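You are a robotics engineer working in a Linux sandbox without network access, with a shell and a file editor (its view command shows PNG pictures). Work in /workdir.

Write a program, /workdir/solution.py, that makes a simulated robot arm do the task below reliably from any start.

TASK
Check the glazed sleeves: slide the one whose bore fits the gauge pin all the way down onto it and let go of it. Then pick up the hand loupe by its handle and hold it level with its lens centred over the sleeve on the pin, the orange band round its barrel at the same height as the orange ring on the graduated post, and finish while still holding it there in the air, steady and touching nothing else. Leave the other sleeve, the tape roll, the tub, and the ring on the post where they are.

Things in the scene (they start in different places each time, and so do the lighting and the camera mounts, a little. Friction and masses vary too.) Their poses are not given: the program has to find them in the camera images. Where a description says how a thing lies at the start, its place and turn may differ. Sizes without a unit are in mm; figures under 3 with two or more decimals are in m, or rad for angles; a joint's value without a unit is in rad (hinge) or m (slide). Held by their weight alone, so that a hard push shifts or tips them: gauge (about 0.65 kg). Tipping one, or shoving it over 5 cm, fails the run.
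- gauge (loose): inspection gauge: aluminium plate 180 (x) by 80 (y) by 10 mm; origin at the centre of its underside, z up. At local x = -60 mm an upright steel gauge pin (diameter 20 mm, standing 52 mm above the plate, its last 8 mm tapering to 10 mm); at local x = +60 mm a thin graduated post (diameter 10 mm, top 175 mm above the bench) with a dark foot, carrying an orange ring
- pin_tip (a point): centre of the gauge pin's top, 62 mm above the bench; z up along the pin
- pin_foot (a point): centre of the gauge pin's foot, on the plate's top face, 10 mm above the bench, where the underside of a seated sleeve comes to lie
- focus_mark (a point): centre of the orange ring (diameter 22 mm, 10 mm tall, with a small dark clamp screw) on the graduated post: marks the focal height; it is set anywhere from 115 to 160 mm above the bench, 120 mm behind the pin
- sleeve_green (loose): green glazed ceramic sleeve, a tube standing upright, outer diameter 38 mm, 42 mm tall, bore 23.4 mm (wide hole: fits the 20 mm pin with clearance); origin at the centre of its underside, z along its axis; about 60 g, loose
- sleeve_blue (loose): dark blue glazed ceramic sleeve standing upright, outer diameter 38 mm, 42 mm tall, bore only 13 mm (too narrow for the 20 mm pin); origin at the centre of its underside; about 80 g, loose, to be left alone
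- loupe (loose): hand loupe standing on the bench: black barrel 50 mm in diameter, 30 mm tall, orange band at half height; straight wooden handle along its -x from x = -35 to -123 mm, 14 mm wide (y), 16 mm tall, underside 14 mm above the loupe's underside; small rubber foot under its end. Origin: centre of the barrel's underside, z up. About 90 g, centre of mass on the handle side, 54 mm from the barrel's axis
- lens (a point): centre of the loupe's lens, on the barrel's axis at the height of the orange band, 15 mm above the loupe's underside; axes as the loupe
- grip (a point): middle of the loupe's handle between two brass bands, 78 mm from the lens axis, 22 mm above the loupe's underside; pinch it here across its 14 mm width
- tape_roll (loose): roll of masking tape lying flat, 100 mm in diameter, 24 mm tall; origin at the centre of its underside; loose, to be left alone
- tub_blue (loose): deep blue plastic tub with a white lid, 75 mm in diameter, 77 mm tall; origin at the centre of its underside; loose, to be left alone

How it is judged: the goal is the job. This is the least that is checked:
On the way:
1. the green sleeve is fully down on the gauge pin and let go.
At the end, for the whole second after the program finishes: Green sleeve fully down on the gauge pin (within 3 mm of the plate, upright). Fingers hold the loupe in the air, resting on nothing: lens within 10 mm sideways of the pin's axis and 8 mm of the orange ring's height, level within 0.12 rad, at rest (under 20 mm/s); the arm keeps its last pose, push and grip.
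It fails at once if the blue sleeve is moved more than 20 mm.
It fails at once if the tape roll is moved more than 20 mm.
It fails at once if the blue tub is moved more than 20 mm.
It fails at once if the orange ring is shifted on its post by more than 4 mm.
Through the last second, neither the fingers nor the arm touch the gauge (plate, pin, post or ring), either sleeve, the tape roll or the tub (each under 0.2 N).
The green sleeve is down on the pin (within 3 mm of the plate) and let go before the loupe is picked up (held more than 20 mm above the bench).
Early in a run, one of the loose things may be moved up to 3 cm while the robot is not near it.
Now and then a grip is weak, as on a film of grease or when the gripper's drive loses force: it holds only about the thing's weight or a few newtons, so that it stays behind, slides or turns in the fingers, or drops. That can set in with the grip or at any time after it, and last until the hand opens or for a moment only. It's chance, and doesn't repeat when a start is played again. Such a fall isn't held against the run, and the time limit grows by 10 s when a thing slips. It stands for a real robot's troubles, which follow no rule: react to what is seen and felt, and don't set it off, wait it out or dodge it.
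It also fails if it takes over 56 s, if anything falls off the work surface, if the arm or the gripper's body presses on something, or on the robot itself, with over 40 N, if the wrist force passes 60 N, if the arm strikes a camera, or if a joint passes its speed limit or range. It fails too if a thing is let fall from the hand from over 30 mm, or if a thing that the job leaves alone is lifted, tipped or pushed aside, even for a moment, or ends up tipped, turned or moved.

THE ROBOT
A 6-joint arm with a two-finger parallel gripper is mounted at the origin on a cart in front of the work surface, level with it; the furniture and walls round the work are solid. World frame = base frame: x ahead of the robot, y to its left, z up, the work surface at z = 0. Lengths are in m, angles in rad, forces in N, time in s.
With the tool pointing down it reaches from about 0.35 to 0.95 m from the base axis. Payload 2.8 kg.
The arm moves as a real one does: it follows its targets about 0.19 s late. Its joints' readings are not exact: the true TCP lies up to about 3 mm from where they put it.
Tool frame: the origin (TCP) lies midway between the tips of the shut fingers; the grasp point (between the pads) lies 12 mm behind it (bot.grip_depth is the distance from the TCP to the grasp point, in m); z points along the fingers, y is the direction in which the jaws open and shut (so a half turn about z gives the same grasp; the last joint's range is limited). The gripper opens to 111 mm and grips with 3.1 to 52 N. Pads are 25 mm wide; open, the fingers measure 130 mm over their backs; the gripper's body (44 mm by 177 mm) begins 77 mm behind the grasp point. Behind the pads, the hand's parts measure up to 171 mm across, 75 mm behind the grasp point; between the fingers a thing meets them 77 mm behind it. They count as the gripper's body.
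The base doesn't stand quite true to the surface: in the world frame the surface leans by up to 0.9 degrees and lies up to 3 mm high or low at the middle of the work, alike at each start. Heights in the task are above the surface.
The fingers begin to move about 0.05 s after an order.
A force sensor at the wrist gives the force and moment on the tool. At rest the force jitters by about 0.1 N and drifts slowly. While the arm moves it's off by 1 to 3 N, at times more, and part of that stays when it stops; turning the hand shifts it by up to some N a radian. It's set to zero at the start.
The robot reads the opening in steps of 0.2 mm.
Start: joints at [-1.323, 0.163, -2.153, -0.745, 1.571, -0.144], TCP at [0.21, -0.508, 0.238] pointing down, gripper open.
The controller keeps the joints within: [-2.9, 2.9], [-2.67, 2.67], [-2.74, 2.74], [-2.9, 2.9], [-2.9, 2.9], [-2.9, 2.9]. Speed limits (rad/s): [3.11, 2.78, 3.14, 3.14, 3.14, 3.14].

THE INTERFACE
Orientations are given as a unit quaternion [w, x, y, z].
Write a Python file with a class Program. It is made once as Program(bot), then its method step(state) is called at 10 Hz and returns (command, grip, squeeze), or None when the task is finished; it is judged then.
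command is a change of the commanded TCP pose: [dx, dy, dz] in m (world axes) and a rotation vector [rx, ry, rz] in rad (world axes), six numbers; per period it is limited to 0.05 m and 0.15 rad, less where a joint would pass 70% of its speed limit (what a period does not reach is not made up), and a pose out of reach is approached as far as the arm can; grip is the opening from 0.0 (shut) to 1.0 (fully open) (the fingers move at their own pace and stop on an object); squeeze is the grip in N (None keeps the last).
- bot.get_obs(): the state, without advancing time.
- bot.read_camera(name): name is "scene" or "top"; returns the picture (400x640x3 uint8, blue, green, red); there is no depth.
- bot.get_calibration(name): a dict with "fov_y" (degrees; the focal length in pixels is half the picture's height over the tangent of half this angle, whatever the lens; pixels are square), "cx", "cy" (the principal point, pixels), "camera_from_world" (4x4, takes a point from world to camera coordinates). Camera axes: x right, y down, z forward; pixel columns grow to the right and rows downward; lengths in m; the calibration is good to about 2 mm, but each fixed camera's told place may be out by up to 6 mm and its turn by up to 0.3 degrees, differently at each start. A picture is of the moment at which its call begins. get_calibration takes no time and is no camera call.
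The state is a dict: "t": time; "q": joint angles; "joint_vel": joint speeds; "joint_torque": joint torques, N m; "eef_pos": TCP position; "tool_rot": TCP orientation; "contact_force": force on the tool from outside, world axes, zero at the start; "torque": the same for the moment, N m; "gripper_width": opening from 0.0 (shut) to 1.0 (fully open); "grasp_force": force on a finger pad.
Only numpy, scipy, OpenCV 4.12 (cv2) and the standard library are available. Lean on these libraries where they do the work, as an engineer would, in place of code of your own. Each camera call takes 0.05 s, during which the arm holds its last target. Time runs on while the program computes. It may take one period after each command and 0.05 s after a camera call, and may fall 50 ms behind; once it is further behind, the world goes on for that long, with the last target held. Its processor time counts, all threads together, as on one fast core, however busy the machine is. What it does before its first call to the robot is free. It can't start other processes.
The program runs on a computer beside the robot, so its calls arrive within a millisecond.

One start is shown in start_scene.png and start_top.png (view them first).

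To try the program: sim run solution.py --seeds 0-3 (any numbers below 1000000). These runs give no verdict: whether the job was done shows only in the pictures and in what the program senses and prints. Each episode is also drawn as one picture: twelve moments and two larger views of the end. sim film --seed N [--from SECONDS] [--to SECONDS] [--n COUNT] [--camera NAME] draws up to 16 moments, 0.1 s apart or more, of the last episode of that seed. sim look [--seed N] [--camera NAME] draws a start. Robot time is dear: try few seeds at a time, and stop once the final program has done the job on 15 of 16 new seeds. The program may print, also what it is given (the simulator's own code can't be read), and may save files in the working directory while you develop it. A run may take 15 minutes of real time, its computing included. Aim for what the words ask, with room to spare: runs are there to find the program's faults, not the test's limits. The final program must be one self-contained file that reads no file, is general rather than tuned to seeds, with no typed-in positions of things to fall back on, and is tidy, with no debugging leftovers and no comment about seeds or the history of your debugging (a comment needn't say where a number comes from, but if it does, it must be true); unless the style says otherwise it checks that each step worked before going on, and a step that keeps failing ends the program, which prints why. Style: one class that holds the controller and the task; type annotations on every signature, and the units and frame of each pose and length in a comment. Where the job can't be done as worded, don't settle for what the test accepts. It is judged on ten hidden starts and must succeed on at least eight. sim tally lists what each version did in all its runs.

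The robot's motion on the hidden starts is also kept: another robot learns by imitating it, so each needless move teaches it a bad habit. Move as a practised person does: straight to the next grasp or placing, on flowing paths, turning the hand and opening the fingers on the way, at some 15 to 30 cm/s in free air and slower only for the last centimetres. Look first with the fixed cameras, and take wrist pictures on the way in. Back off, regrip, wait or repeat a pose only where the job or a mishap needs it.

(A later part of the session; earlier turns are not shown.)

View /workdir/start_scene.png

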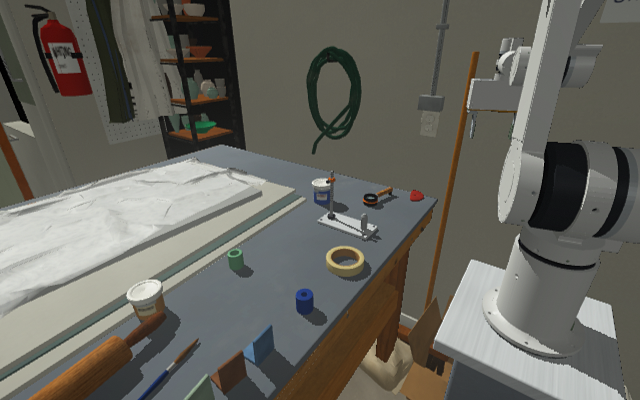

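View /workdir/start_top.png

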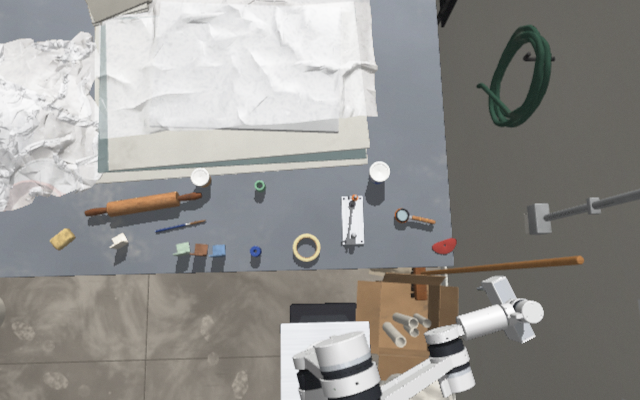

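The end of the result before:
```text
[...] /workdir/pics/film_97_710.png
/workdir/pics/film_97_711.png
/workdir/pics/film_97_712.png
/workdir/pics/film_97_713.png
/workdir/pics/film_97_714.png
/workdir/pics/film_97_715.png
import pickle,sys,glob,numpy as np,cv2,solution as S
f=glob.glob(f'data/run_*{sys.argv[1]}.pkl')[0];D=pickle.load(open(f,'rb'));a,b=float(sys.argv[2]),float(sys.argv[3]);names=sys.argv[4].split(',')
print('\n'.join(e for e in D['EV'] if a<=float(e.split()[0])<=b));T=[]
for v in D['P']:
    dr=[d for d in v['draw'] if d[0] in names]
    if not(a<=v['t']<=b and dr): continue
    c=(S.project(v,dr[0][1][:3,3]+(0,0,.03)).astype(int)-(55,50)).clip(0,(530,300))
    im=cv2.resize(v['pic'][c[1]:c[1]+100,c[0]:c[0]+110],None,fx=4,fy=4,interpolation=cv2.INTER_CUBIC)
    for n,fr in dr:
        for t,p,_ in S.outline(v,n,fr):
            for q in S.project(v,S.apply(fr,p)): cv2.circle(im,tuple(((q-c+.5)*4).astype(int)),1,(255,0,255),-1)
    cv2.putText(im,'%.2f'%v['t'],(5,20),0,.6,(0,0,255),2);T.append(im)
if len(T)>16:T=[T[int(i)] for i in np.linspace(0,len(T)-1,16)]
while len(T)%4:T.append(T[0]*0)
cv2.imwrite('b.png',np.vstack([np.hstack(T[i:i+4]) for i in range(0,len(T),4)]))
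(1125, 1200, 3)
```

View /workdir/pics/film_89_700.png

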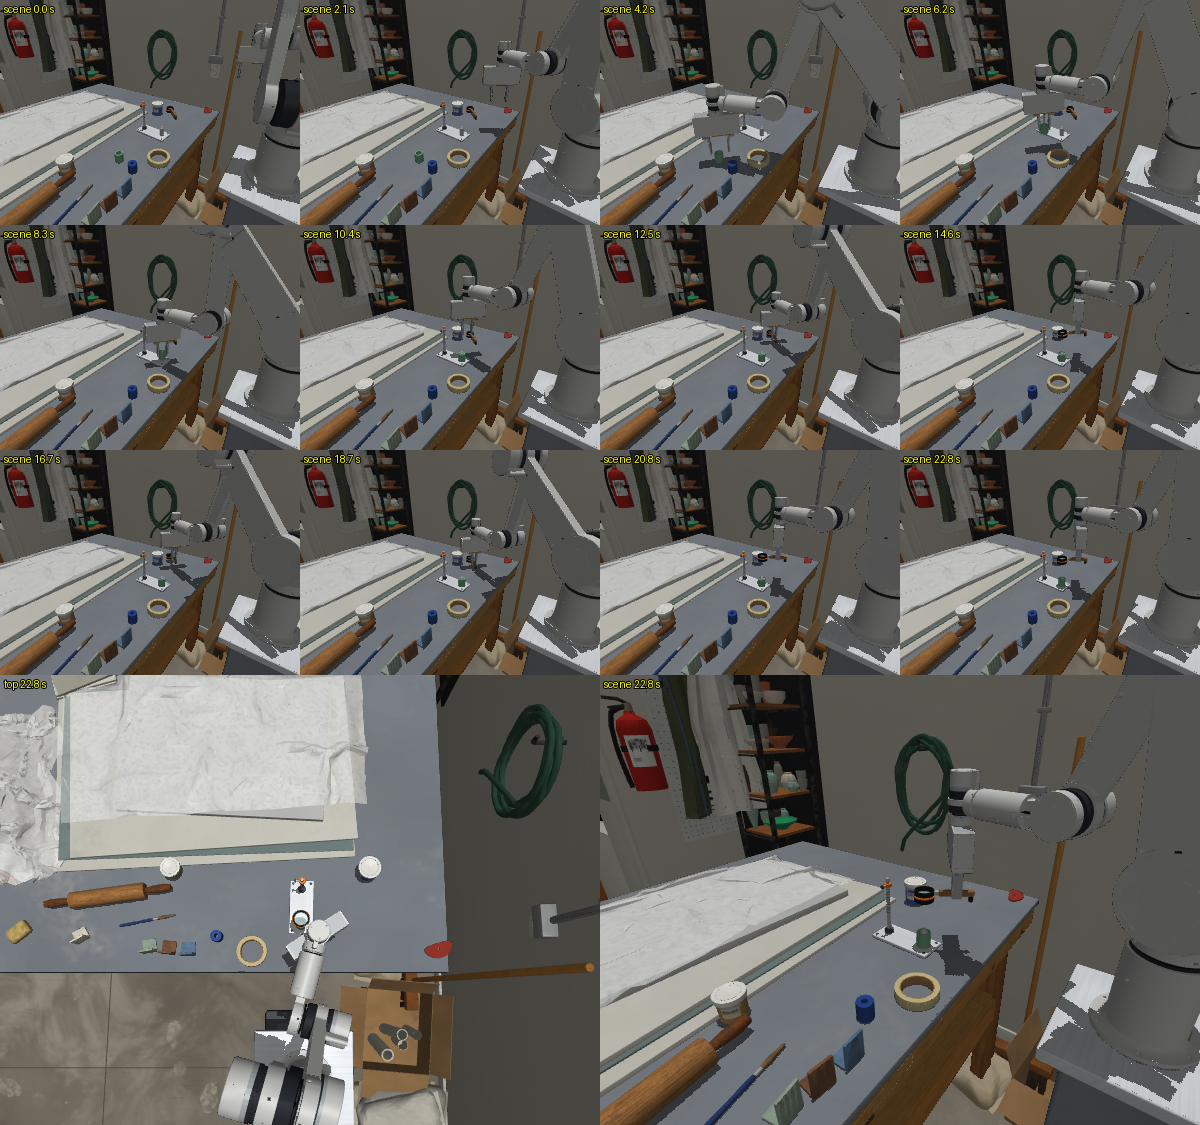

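```bash
cd /workdir && for s in $(seq 700 715); do f=$(sim film --seed $s --n 2 --camera scene | grep -o '/workdir[^ ]*png'); cp $f data/sends_$s.png; done; python3 - <<'E'
import cv2, numpy as np
T=[]
for s in range(700,716):
    im=cv2.imread(f'data/sends_{s}.png'); w=im.shape[1]//2
    a,b=im[:,:w],im[:,w:]
    c=lambda x:cv2.resize(x[170:380,200:420],None,fx=1.8,fy=1.8,interpolation=cv2.INTER_CUBIC)
    t=np.hstack([c(a),np.clip(c(cv2.absdiff(a,b)).astype(int)*3,0,255).astype(np.uint8)])
    cv2.putText(t,str(s),(4,18),0,0.6,(0,0,255),2)
    T.append(t)
for k in range(2):
    cv2.imwrite(f'd{k}.png',np.vstack([np.hstack(T[k*8+2*i:k*8+2*i+2]) for i in range(4)]))
E
```

View /workdir/d0.png

View /workdir/d1.png

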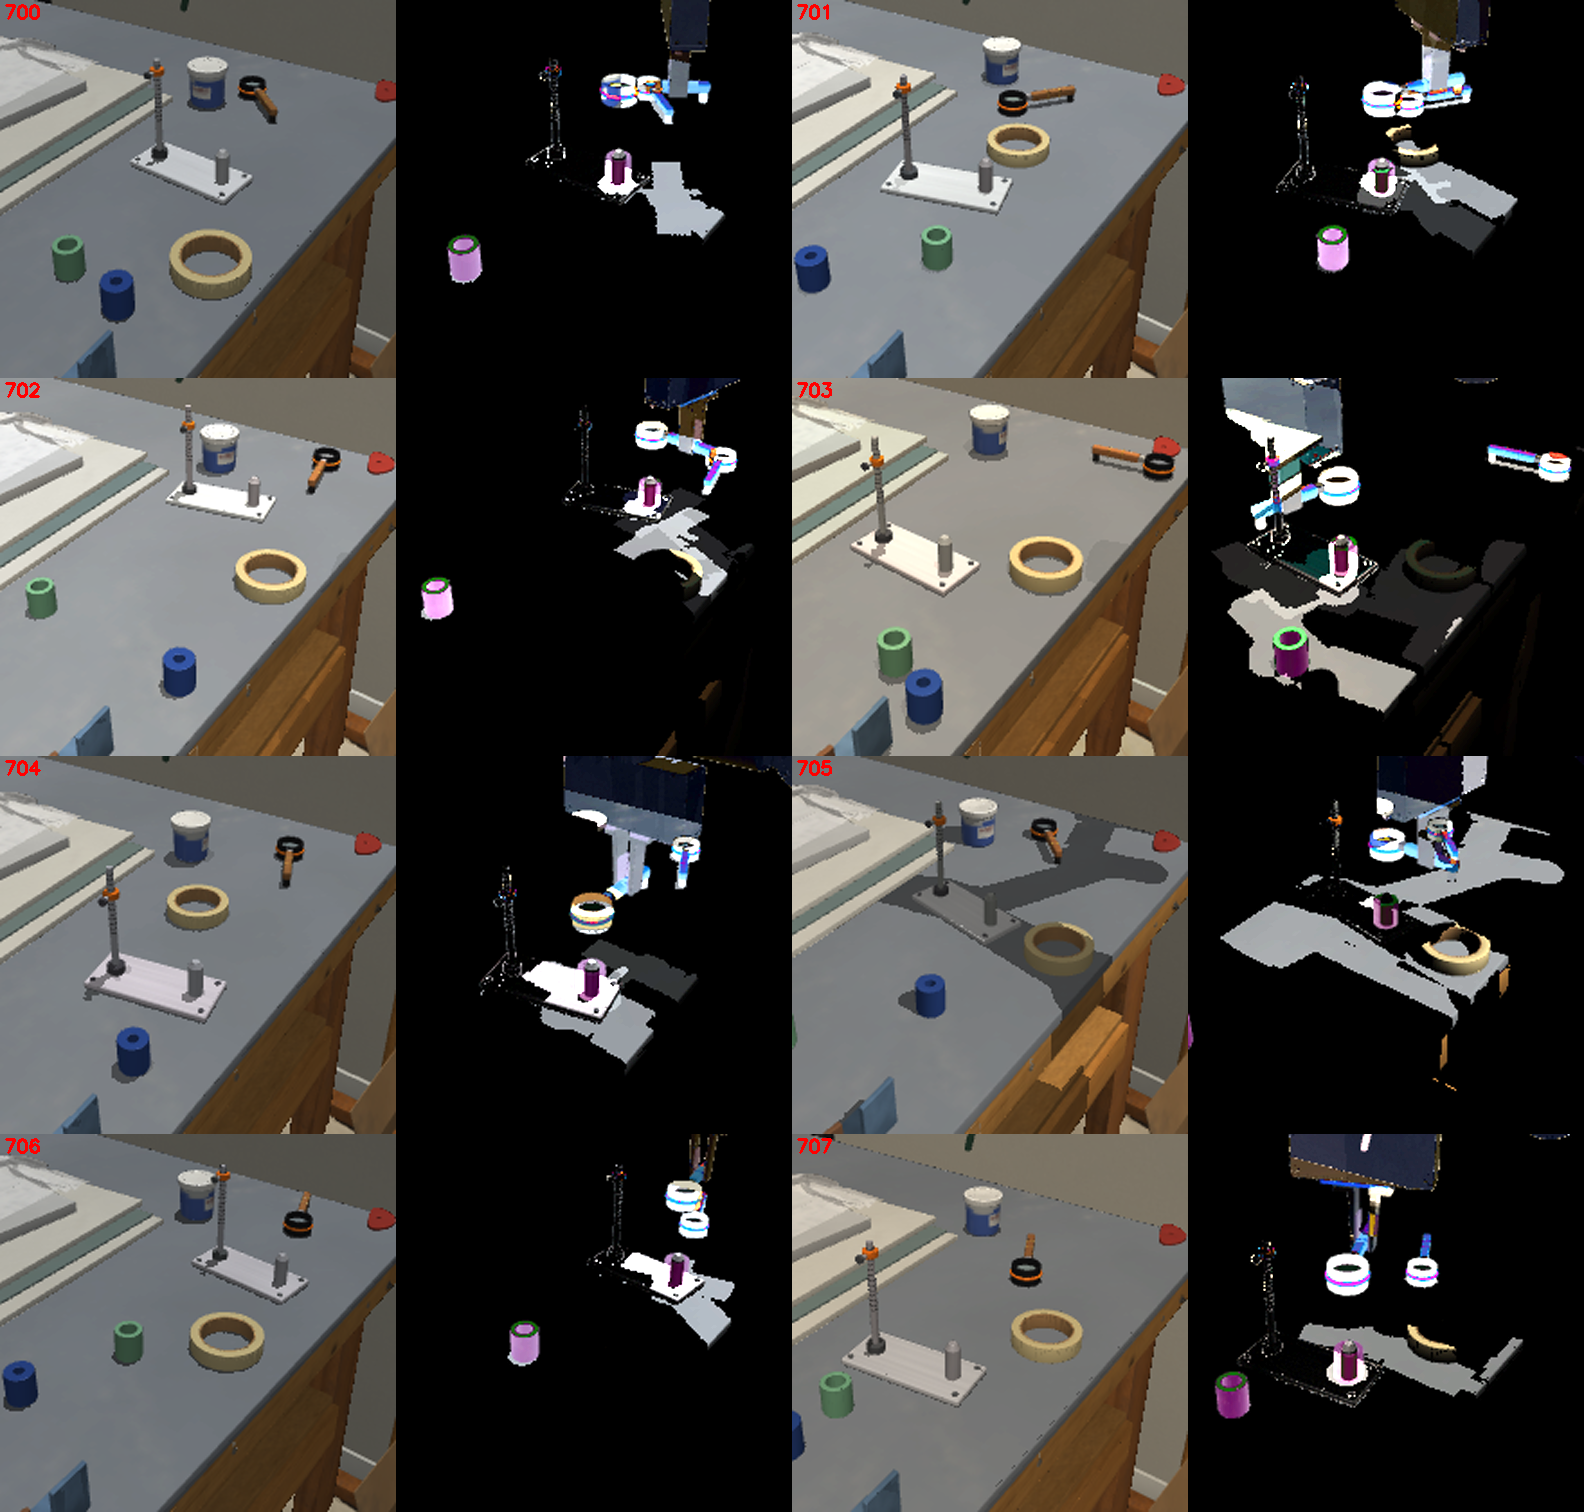

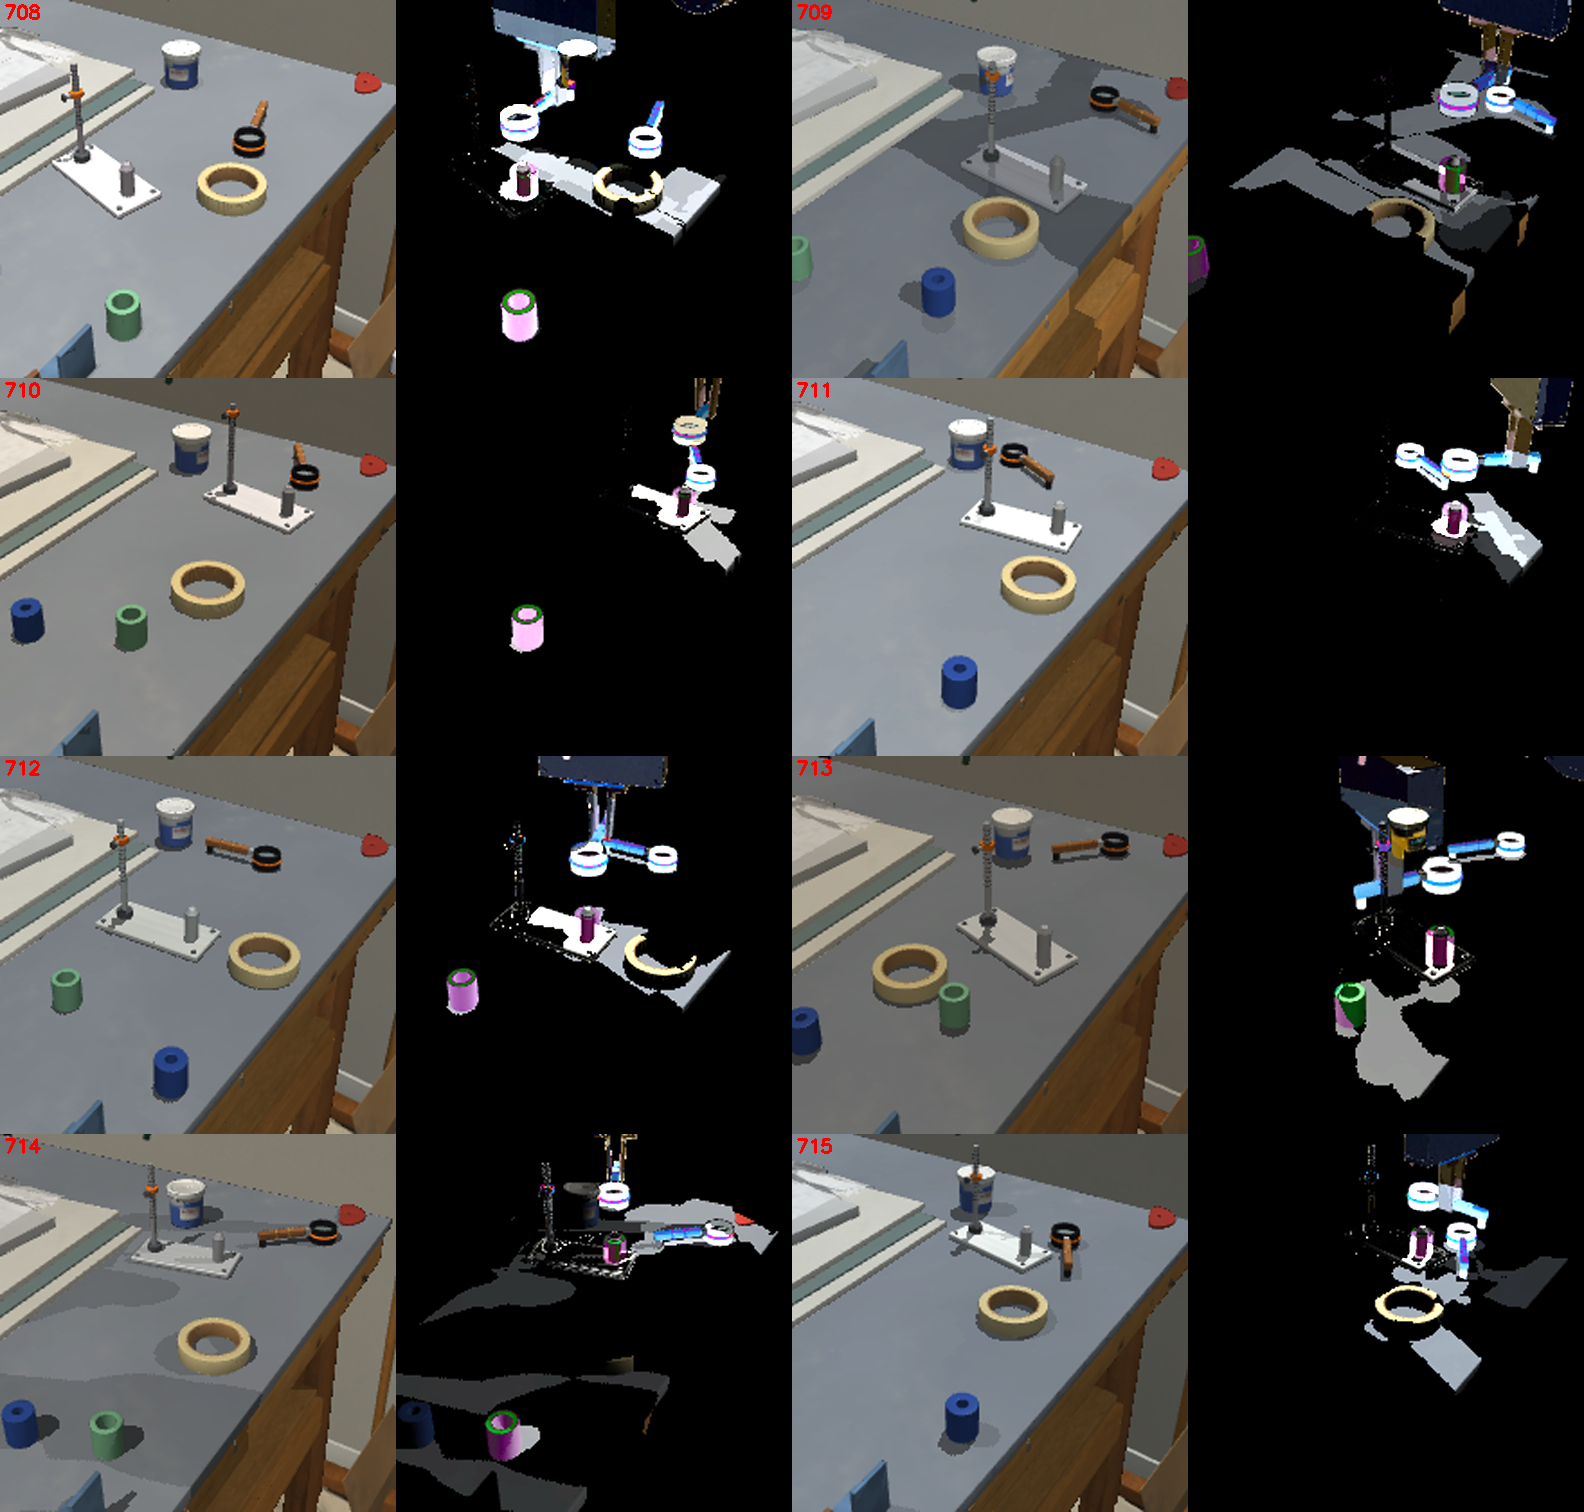

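```bash
cd /workdir && for n in 4 6 9 16; do /usr/bin/time -f %es sim film --seed 703 --from 6 --to 10 --n $n --camera scene | tee o.txt; python3 -c "
import cv2,re
print(cv2.imread(re.search(r'/workdir\S*png',open('o.txt').read())[0]).shape)"; done; cp $(grep -o '/workdir[^ ]*png' o.txt) b.png
```

View /workdir/b.png

```text
bash: /usr/bin/time: No such file or directory
Traceback (most recent call last):
  File "<string>", line 3, in <module>
    print(cv2.imread(re.search(r'/workdir\S*png',open('o.txt').read())[0]).shape)
                     ~~~~~~~~~~~~~~~~~~~~~~~~~~~~~~~~~~~~~~~~~~~~~~~~~^^^
TypeError: 'NoneType' object is not subscriptable
bash: /usr/bin/time: No such file or directory
Traceback (most recent call last):
  File "<string>", line 3, in <module>
    print(cv2.imread(re.search(r'/workdir\S*png',open('o.txt').read())[0]).shape)
                     ~~~~~~~~~~~~~~~~~~~~~~~~~~~~~~~~~~~~~~~~~~~~~~~~~^^^
TypeError: 'NoneType' object is not subscriptable
bash: /usr/bin/time: No such file or directory
Traceback (most recent call last):
  File "<string>", line 3, in <module>
    print(cv2.imread(re.search(r'/workdir\S*png',open('o.txt').read())[0]).shape)
                     ~~~~~~~~~~~~~~~~~~~~~~~~~~~~~~~~~~~~~~~~~~~~~~~~~^^^
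TypeError: 'NoneType' object is not subscriptable
bash: /usr/bin/time: No such file or directory
Traceback (most recent call last):
  File "<string>", line 3, in <module>
    print(cv2.imread(re.search(r'/workdir\S*png',open('o.txt').read())[0]).shape)
                     ~~~~~~~~~~~~~~~~~~~~~~~~~~~~~~~~~~~~~~~~~~~~~~~~~^^^
TypeError: 'NoneType' object is not subscriptable
cp: missing destination file operand after 'b.png'
Try 'cp --help' for more information.
```

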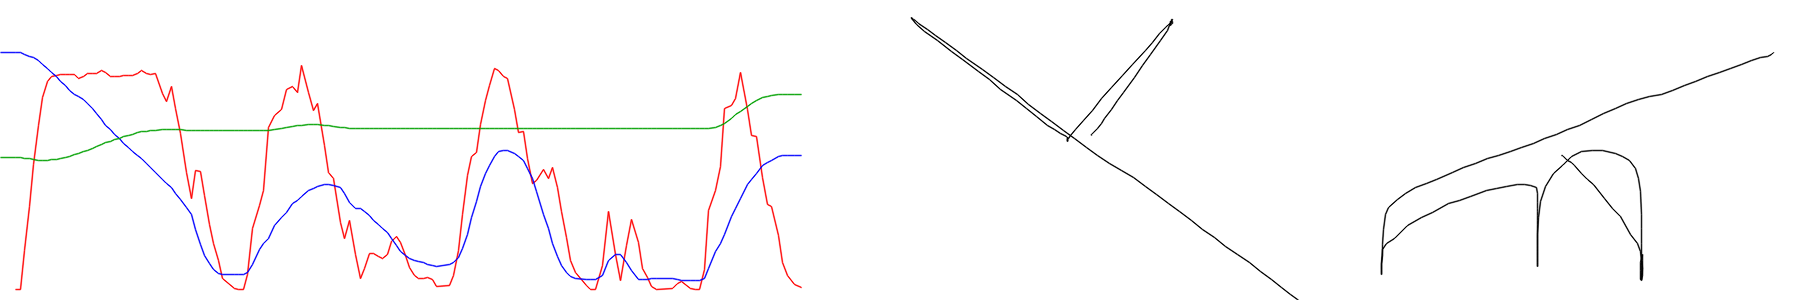

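```bash
cd /workdir && for n in 4 6 9 16; do a=$SECONDS; sim film --seed 703 --from 6 --to 10 --n $n --camera scene | tee o.txt; echo $((SECONDS-a))s; python3 -c "
import cv2,re
print(cv2.imread(re.search(r'/workdir\S*png',open('o.txt').read())[0]).shape)"; done; cp $(grep -o '/workdir[^ ]*png' o.txt) b.png
```

View /workdir/b.png

```text
picture: /workdir/pics/part_35_703.png
4s
(900, 1200, 3)
picture: /workdir/pics/part_36_703.png
4s
(600, 1200, 3)
picture: /workdir/pics/part_37_703.png
4s
(900, 1200, 3)
picture: /workdir/pics/part_38_703.png
7s
(900, 1200, 3)
```

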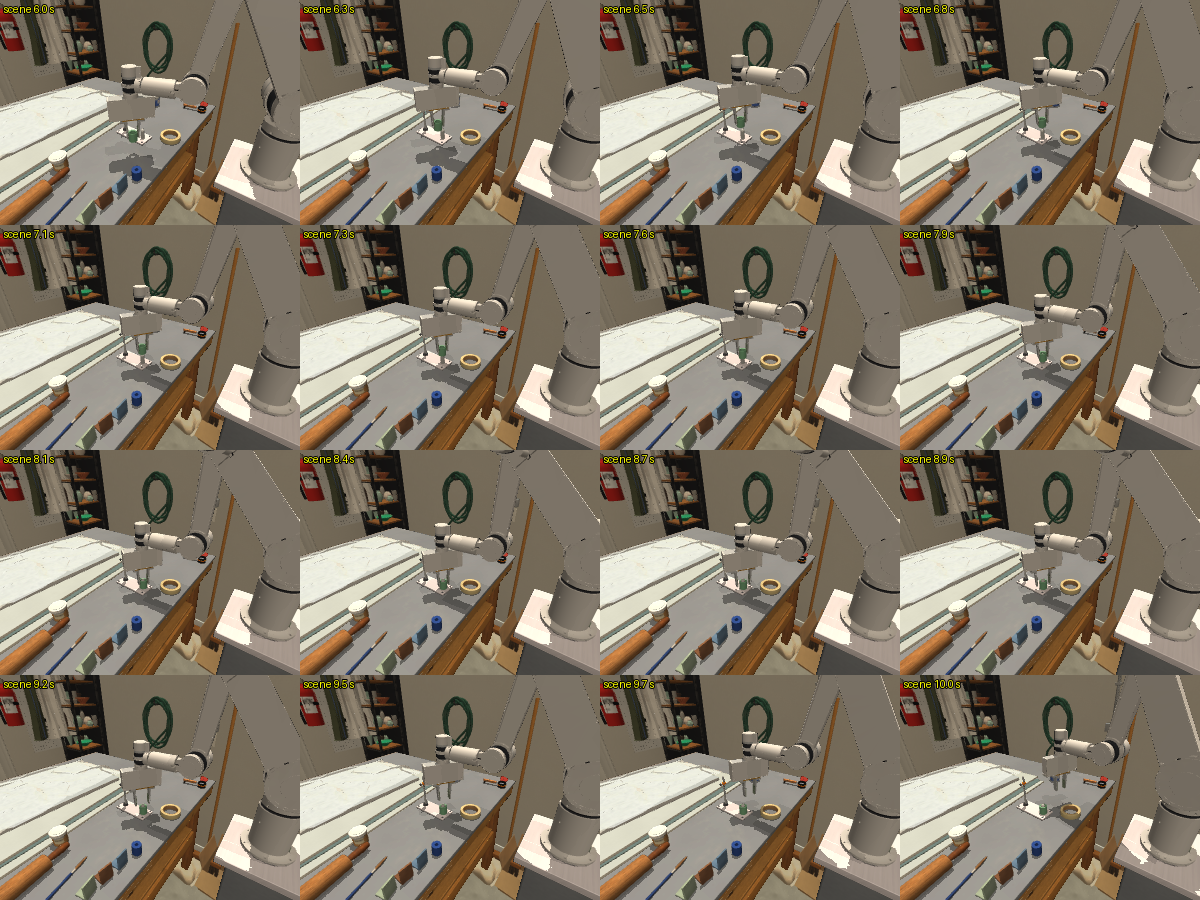

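```bash
cd /workdir && mkdir -p data/top && cat > grab.py <<'E'
import subprocess,re,cv2,numpy as np,sys
for s in map(int,sys.argv[1:]):
    F=[]
    for k in range(4):
        a=5.6+1.6*k
        o=subprocess.run(f'sim film --seed {s} --from {a:.1f} --to {a+1.5:.1f} --n 16 --camera top',shell=True,capture_output=True,text=True).stdout
        im=cv2.imread(re.search(r'/workdir\S*png',o)[0])
        F+=[im[225*(i//4):225*(i//4+1),300*(i%4):300*(i%4+1)] for i in range(16)]
    np.save(f'data/top/{s}.npy',np.array([f for f in F if f.shape==(225,300,3)]))
E
python3 grab.py $(seq 700 715)
cat > ring.py <<'E'
import cv2,numpy as np
for s in range(700,716):
    F=np.load(f'data/top/{s}.npy').astype(np.float32)
    o=(F[...,2]-F[...,1]-25).clip(0)*(F[...,2]>1.8*F[...,0])
    # ring: orange spot beyond the plate, located from the start picture
    st=cv2.imread(f'data/ends_{s}.png')[:,:600].astype(np.float32)
    m=((st[...,2]-st[...,1]>45)&(st[...,2]>2.2*st[...,0])).astype(np.uint8); m[:,:225]=0; m[:,385:]=0; m[:180]=0; m[245:]=0
    n,l,stt,c=cv2.connectedComponentsWithStats(m)
    ok=[i for i in range(1,n) if 8<stt[i,4]<50 and max(stt[i,2:4])<11]
    c=c[max(ok,key=lambda i:stt[i,4])]/2
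    x,y=np.round(c).astype(int)
    w=o[:,y-4:y+5,x-4:x+5]; M=w.sum((1,2)); yy,xx=np.mgrid[-4:5,-4:5]
    P=np.stack([(w*xx).sum((1,2)),(w*yy).sum((1,2))],1)/(M[:,None]+1e-6)
    ref=np.median(M); vis=abs(M/ref-1)<0.3
    p0=P[vis][0]; d=np.linalg.norm(P-p0,axis=1)*5.8
    print(s,(x,y),' '.join('%d'%round(v) if k else '-' for v,k in zip(d,vis)))
E
python3 ring.py
```

```text
700 (np.int64(151), np.int64(103)) 0 0 0 0 0 0 0 0 0 0 0 0 0 0 0 0 0 0 0 0 0 0 0 0 0 0 0 0 2 2 2 2 2 2 2 2 2 2 2 2 2 2 2 2 2 2 2 - 2 2 2 2 2 2 2 2 2 2 2 2 2 2 2 2
701 (np.int64(135), np.int64(98)) 0 0 0 0 0 0 0 0 0 0 0 0 0 0 0 0 0 0 0 0 1 1 1 1 1 1 1 1 1 1 1 1 1 1 1 1 1 1 1 1 1 1 1 1 1 1 1 1 1 1 1 1 1 1 1 1 1 1 1 1 1 1 1 1
Traceback (most recent call last):
  File "/workdir/ring.py", line 10, in <module>
    c=c[max(ok,key=lambda i:stt[i,4])]/2
        ~~~^^^^^^^^^^^^^^^^^^^^^^^^^^
ValueError: max() iterable argument is empty
```

```bash
cd /workdir && python3 - <<'E'
s=open('ring.py').read()
a=s.index("    st=cv2"); b=s.index("    x,y=np.round")
s=s[:a]+"""    c=np.array({700:(192,76),701:(163,66),702:(226,72),703:(152,71),704:(136,94),705:(201,64),706:(221,87),707:(134,86),708:(167,56),709:(198,92),710:(246,92),711:(216,92),712:(174,69),713:(193,102),714:(230,62),715:(241,59)}[s])
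    c=(c+(110,130))/2
"""+s[b:]
s=s.replace("print(s,(x,y),","print(s,int(ref),")
open('ring.py','w').write(s)
E
python3 ring.py
```

```text
700 317 0 0 0 0 0 0 0 0 0 0 0 0 0 0 0 0 0 0 0 0 0 0 0 0 0 0 0 0 2 2 2 2 2 2 2 2 2 2 2 2 2 2 2 2 2 2 2 - 2 2 2 2 2 2 2 2 2 2 2 2 2 2 2 2
701 425 0 0 0 0 0 0 0 0 0 0 0 0 0 0 0 0 0 0 0 0 1 1 1 1 1 1 1 1 1 1 1 1 1 1 1 1 1 1 1 1 1 1 1 1 1 1 1 1 1 1 1 1 1 1 1 1 1 1 1 1 1 1 1 1
702 153 0 0 0 0 0 0 0 0 0 0 0 0 0 0 0 0 0 0 0 0 0 0 0 0 0 0 0 1 1 1 1 1 1 1 0 0 0 0 0 1 1 1 1 1 1 1 1 1 1 1 1 1 1 1 1 1 1 1 1 1 1 1 1 1
703 288 0 0 0 0 0 0 0 0 0 0 0 0 0 0 0 0 0 0 0 0 0 0 0 0 1 1 0 0 0 0 0 0 0 0 0 0 0 0 0 0 0 0 0 0 0 0 0 0 0 0 0 0 0 0 0 0 0 0 0 0 0 0 0 0
704 282 0 0 0 0 0 0 0 0 0 0 0 0 0 0 0 0 0 0 0 0 0 0 0 0 0 0 0 0 0 0 0 0 0 0 0 1 2 2 2 2 2 1 1 1 1 1 1 1 1 1 1 1 1 1 1 1 1 1 1 1 1 1 1 1
705 274 - - - - - - - - - - - - - - - - - - - - - 0 0 0 0 0 0 1 1 1 1 1 1 1 - - - - - - - - - - - - - - 1 1 - - - - - - - - - - - - - -
706 329 0 0 0 0 0 0 0 0 0 0 0 0 0 0 0 0 0 0 1 1 1 1 1 1 1 1 1 1 1 2 3 3 3 3 3 3 3 3 3 3 3 3 3 3 3 3 3 3 3 3 3 3 3 3 3 3 3 3 3 3 3 3 3 3
707 441 0 0 0 0 0 0 0 0 0 0 0 0 0 0 0 0 0 0 0 0 0 0 0 0 0 0 0 1 1 1 1 1 1 1 1 1 1 1 1 1 1 1 1 1 1 1 1 1 1 1 1 1 1 1 1 1 1 1 1 1 1 1 1 1
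708 242 0 0 0 0 0 0 0 0 0 0 0 0 0 0 0 0 0 0 0 0 0 0 0 0 0 0 0 0 0 0 0 0 0 0 0 0 0 0 0 0 0 0 0 0 - 1 0 0 0 0 0 0 0 0 0 0 0 0 0 0 0 0 0 0
709 219 - - - - - - - - - - - - - - - - 0 0 0 0 1 1 1 1 1 1 1 1 0 1 1 1 1 1 1 1 1 1 1 1 1 1 1 1 1 1 1 1 1 1 1 1 1 - - - 0 1 1 1 1 1 1 -
710 277 0 0 0 0 0 0 0 0 0 0 0 0 0 0 0 0 0 0 0 0 0 0 0 0 1 1 1 1 1 0 0 0 0 0 0 0 0 0 0 0 0 0 0 0 0 0 0 - 0 0 0 0 0 0 0 0 0 0 0 0 0 0 0 0
711 238 0 0 0 0 0 0 0 0 0 0 0 0 0 0 0 0 0 0 0 0 0 0 0 0 0 0 0 0 0 0 0 0 0 0 0 0 0 0 0 0 0 0 0 0 0 0 0 0 0 0 0 0 0 0 0 0 0 0 0 0 - 1 1 0
712 268 0 0 0 0 0 0 0 0 0 0 0 0 0 0 0 0 0 0 0 1 1 1 1 1 1 1 1 1 1 1 1 1 1 1 1 1 1 1 1 1 1 1 1 1 1 1 1 1 1 1 1 1 1 1 1 1 1 1 1 1 1 1 1 1
713 256 0 0 0 0 0 0 0 0 0 0 0 0 0 0 0 0 0 0 0 3 3 3 3 3 3 3 3 3 3 3 3 3 3 3 3 3 3 3 3 - - 3 3 3 3 3 3 3 3 3 3 3 3 3 3 3 3 3 3 3 3 3 3 3
714 329 0 0 0 0 0 0 0 0 0 0 0 0 0 0 0 0 0 0 0 1 1 1 1 1 1 1 1 1 2 3 3 3 3 3 3 3 3 3 3 3 3 3 3 3 2 3 3 3 3 3 3 3 3 3 3 3 3 3 3 3 3 3 3 3
715 199 0 0 0 0 0 0 0 0 0 0 0 0 0 0 0 0 0 0 0 0 0 0 0 0 0 0 0 0 0 0 0 0 0 0 0 0 0 0 0 1 1 1 1 1 1 0 0 0 0 0 0 0 0 0 0 0 0 0 0 0 0 0 0 0
```

```bash
cd /workdir && for s in 8 9 506 2 112 101 103 111; do f=$(sim film --seed $s --n 2 --camera scene | grep -o '/workdir[^ ]*png'); cp $f data/sends_$s.png; done; python3 - <<'E'
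import cv2, numpy as np
T=[]
for s in (8,9,506,2,112,101,103,111):
    im=cv2.imread(f'data/sends_{s}.png'); w=im.shape[1]//2
    a,b=im[:,:w],im[:,w:]
    c=lambda x:cv2.resize(x[170:380,200:420],None,fx=1.8,fy=1.8,interpolation=cv2.INTER_CUBIC)
    t=np.hstack([c(a),np.clip(c(cv2.absdiff(a,b)).astype(int)*3,0,255).astype(np.uint8)])
    cv2.putText(t,str(s),(4,18),0,0.6,(0,0,255),2)
    T.append(t)
cv2.imwrite('d0.png',np.vstack([np.hstack(T[2*i:2*i+2]) for i in range(4)]))
T=[]
for s,(x,y) in ((714,(300,225)),(713,(320,235)),(706,(330,225)),(703,(270,260))):
    im=cv2.imread(f'data/sends_{s}.png'); a,b=im[:,:600],im[:,600:]
    c=lambda z:cv2.resize(z[y-45:y+45,x-50:x+50],None,fx=5,fy=5,interpolation=cv2.INTER_CUBIC)
    g=lambda z:cv2.cvtColor(c(z),cv2.COLOR_BGR2GRAY)
    t=np.hstack([c(a),c(b),np.dstack([g(a),g(a),g(b)])]); cv2.putText(t,str(s),(4,18),0,0.6,(0,0,255),2);T.append(t)
cv2.imwrite('d1.png',np.vstack(T))
E
```

View /workdir/d0.png

View /workdir/d1.png

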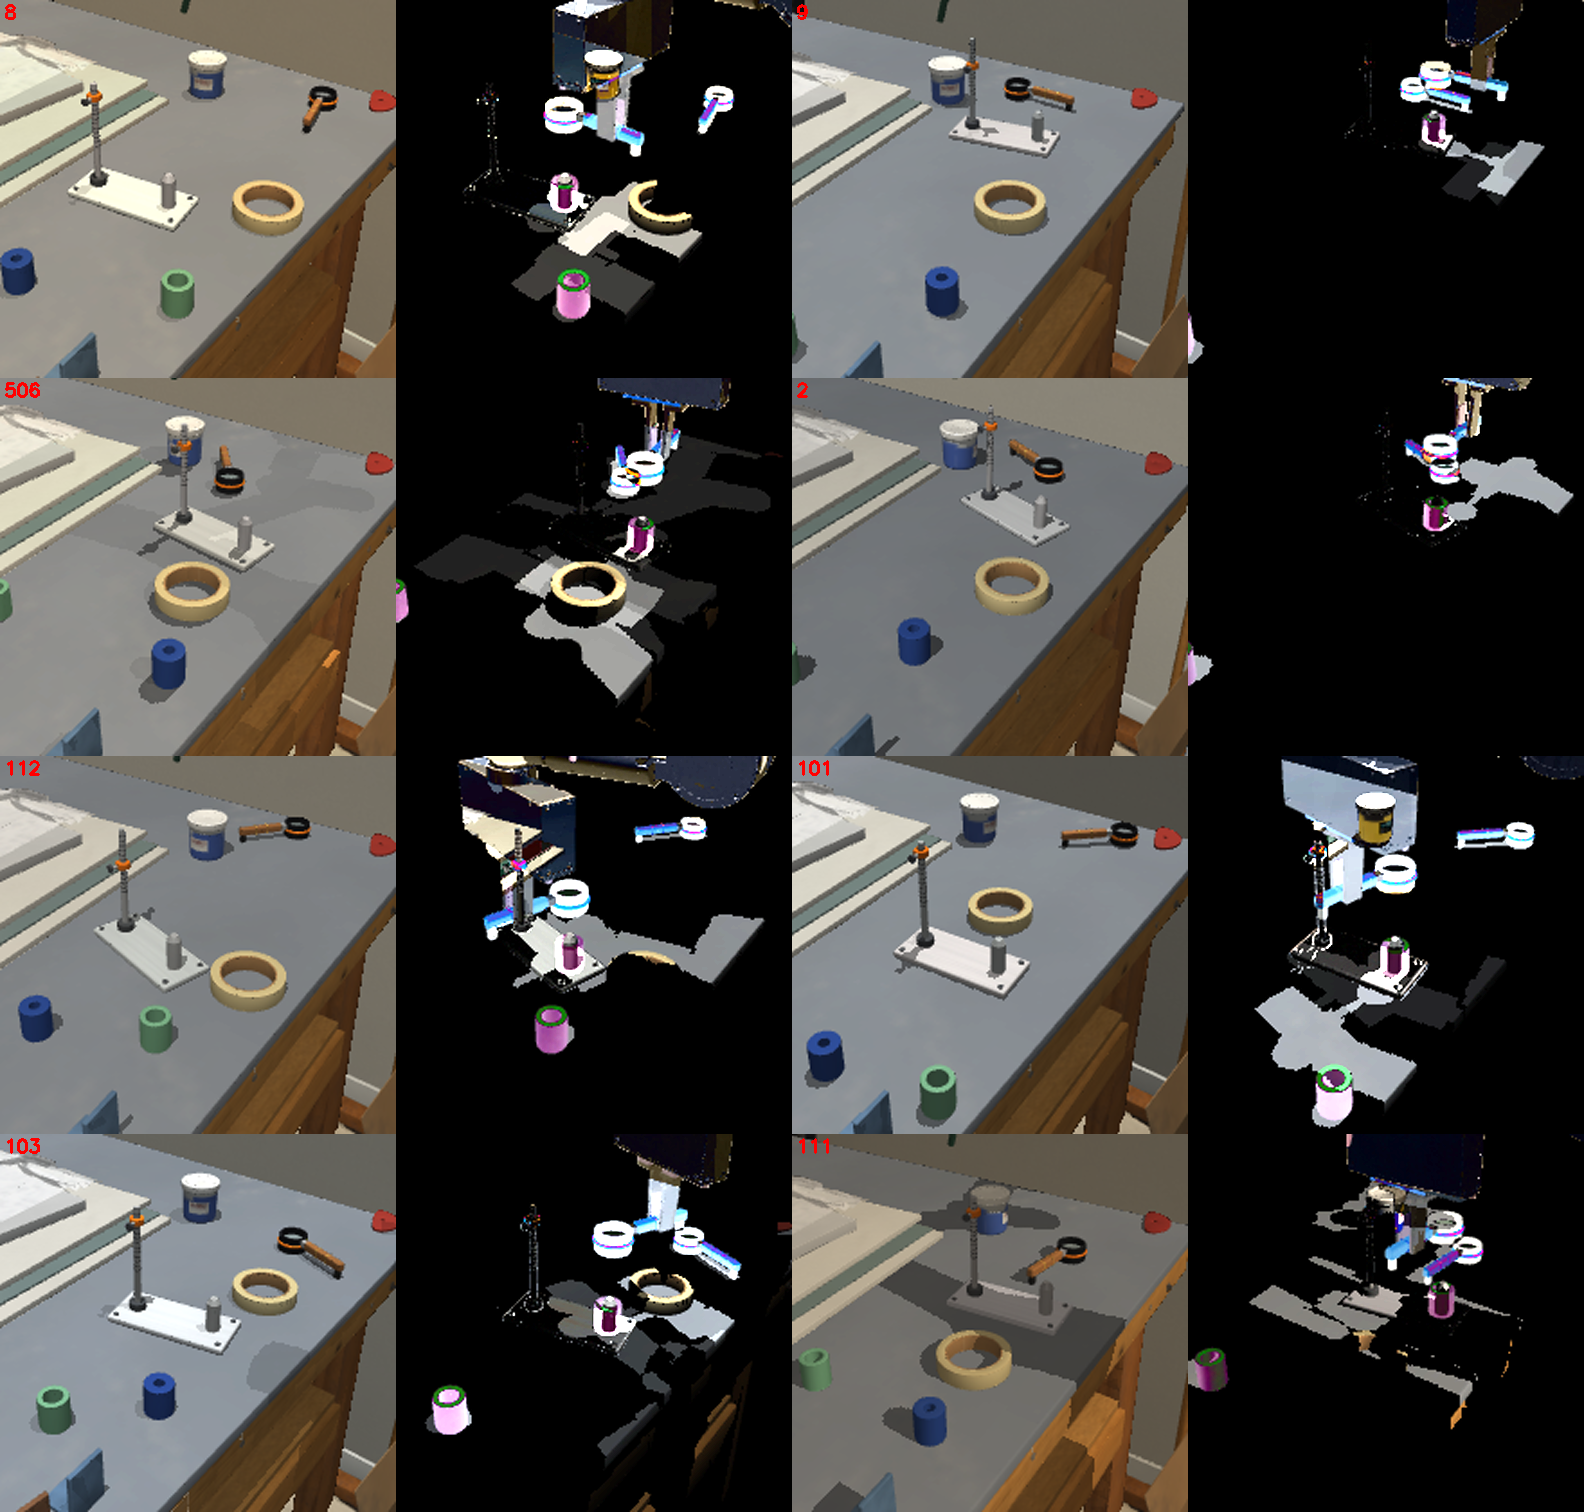

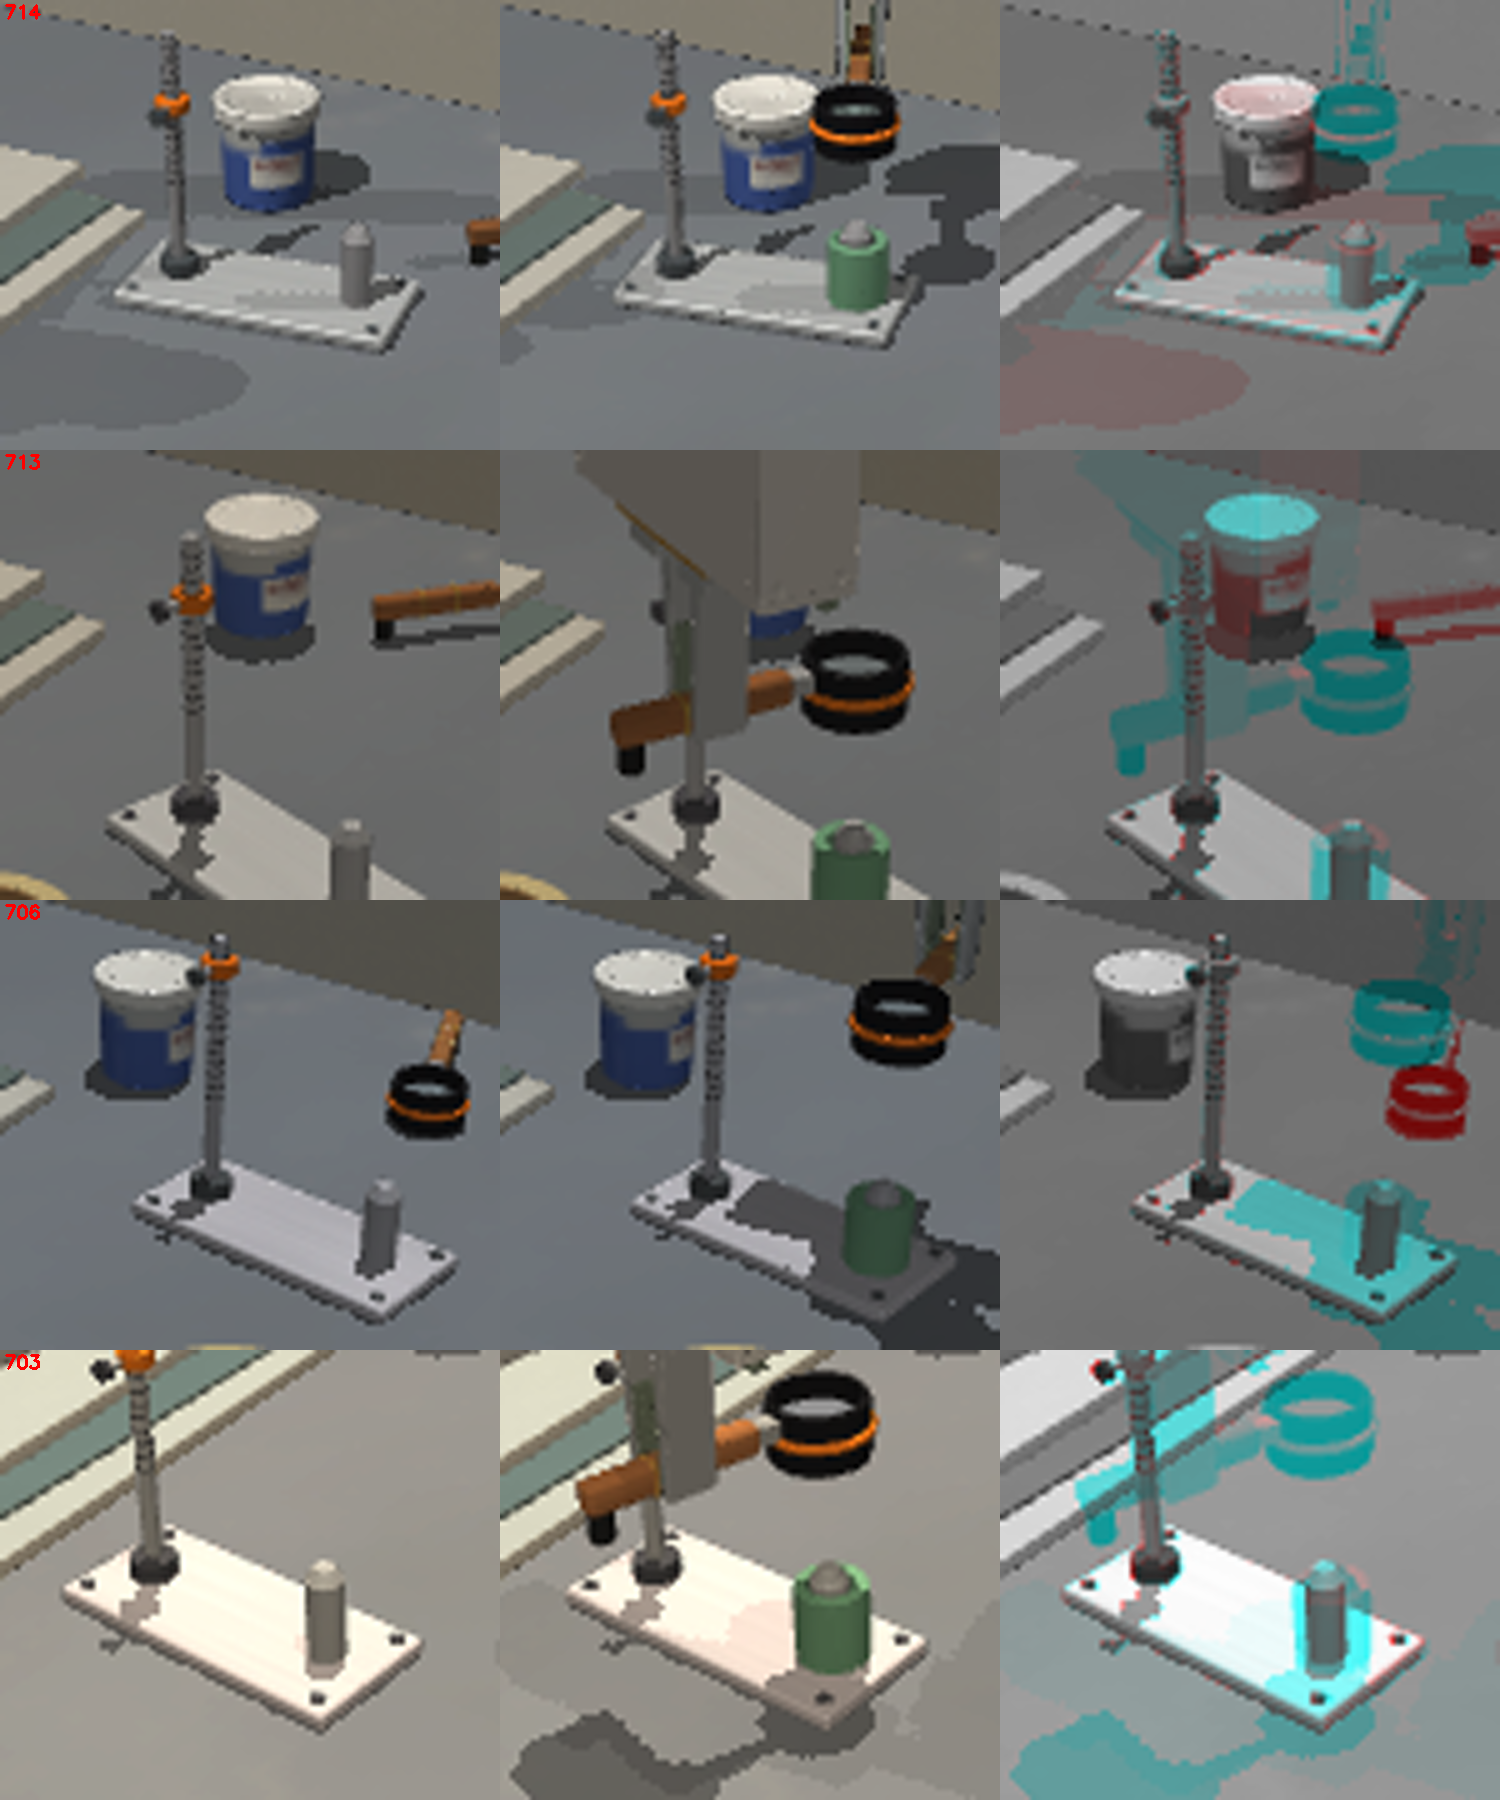

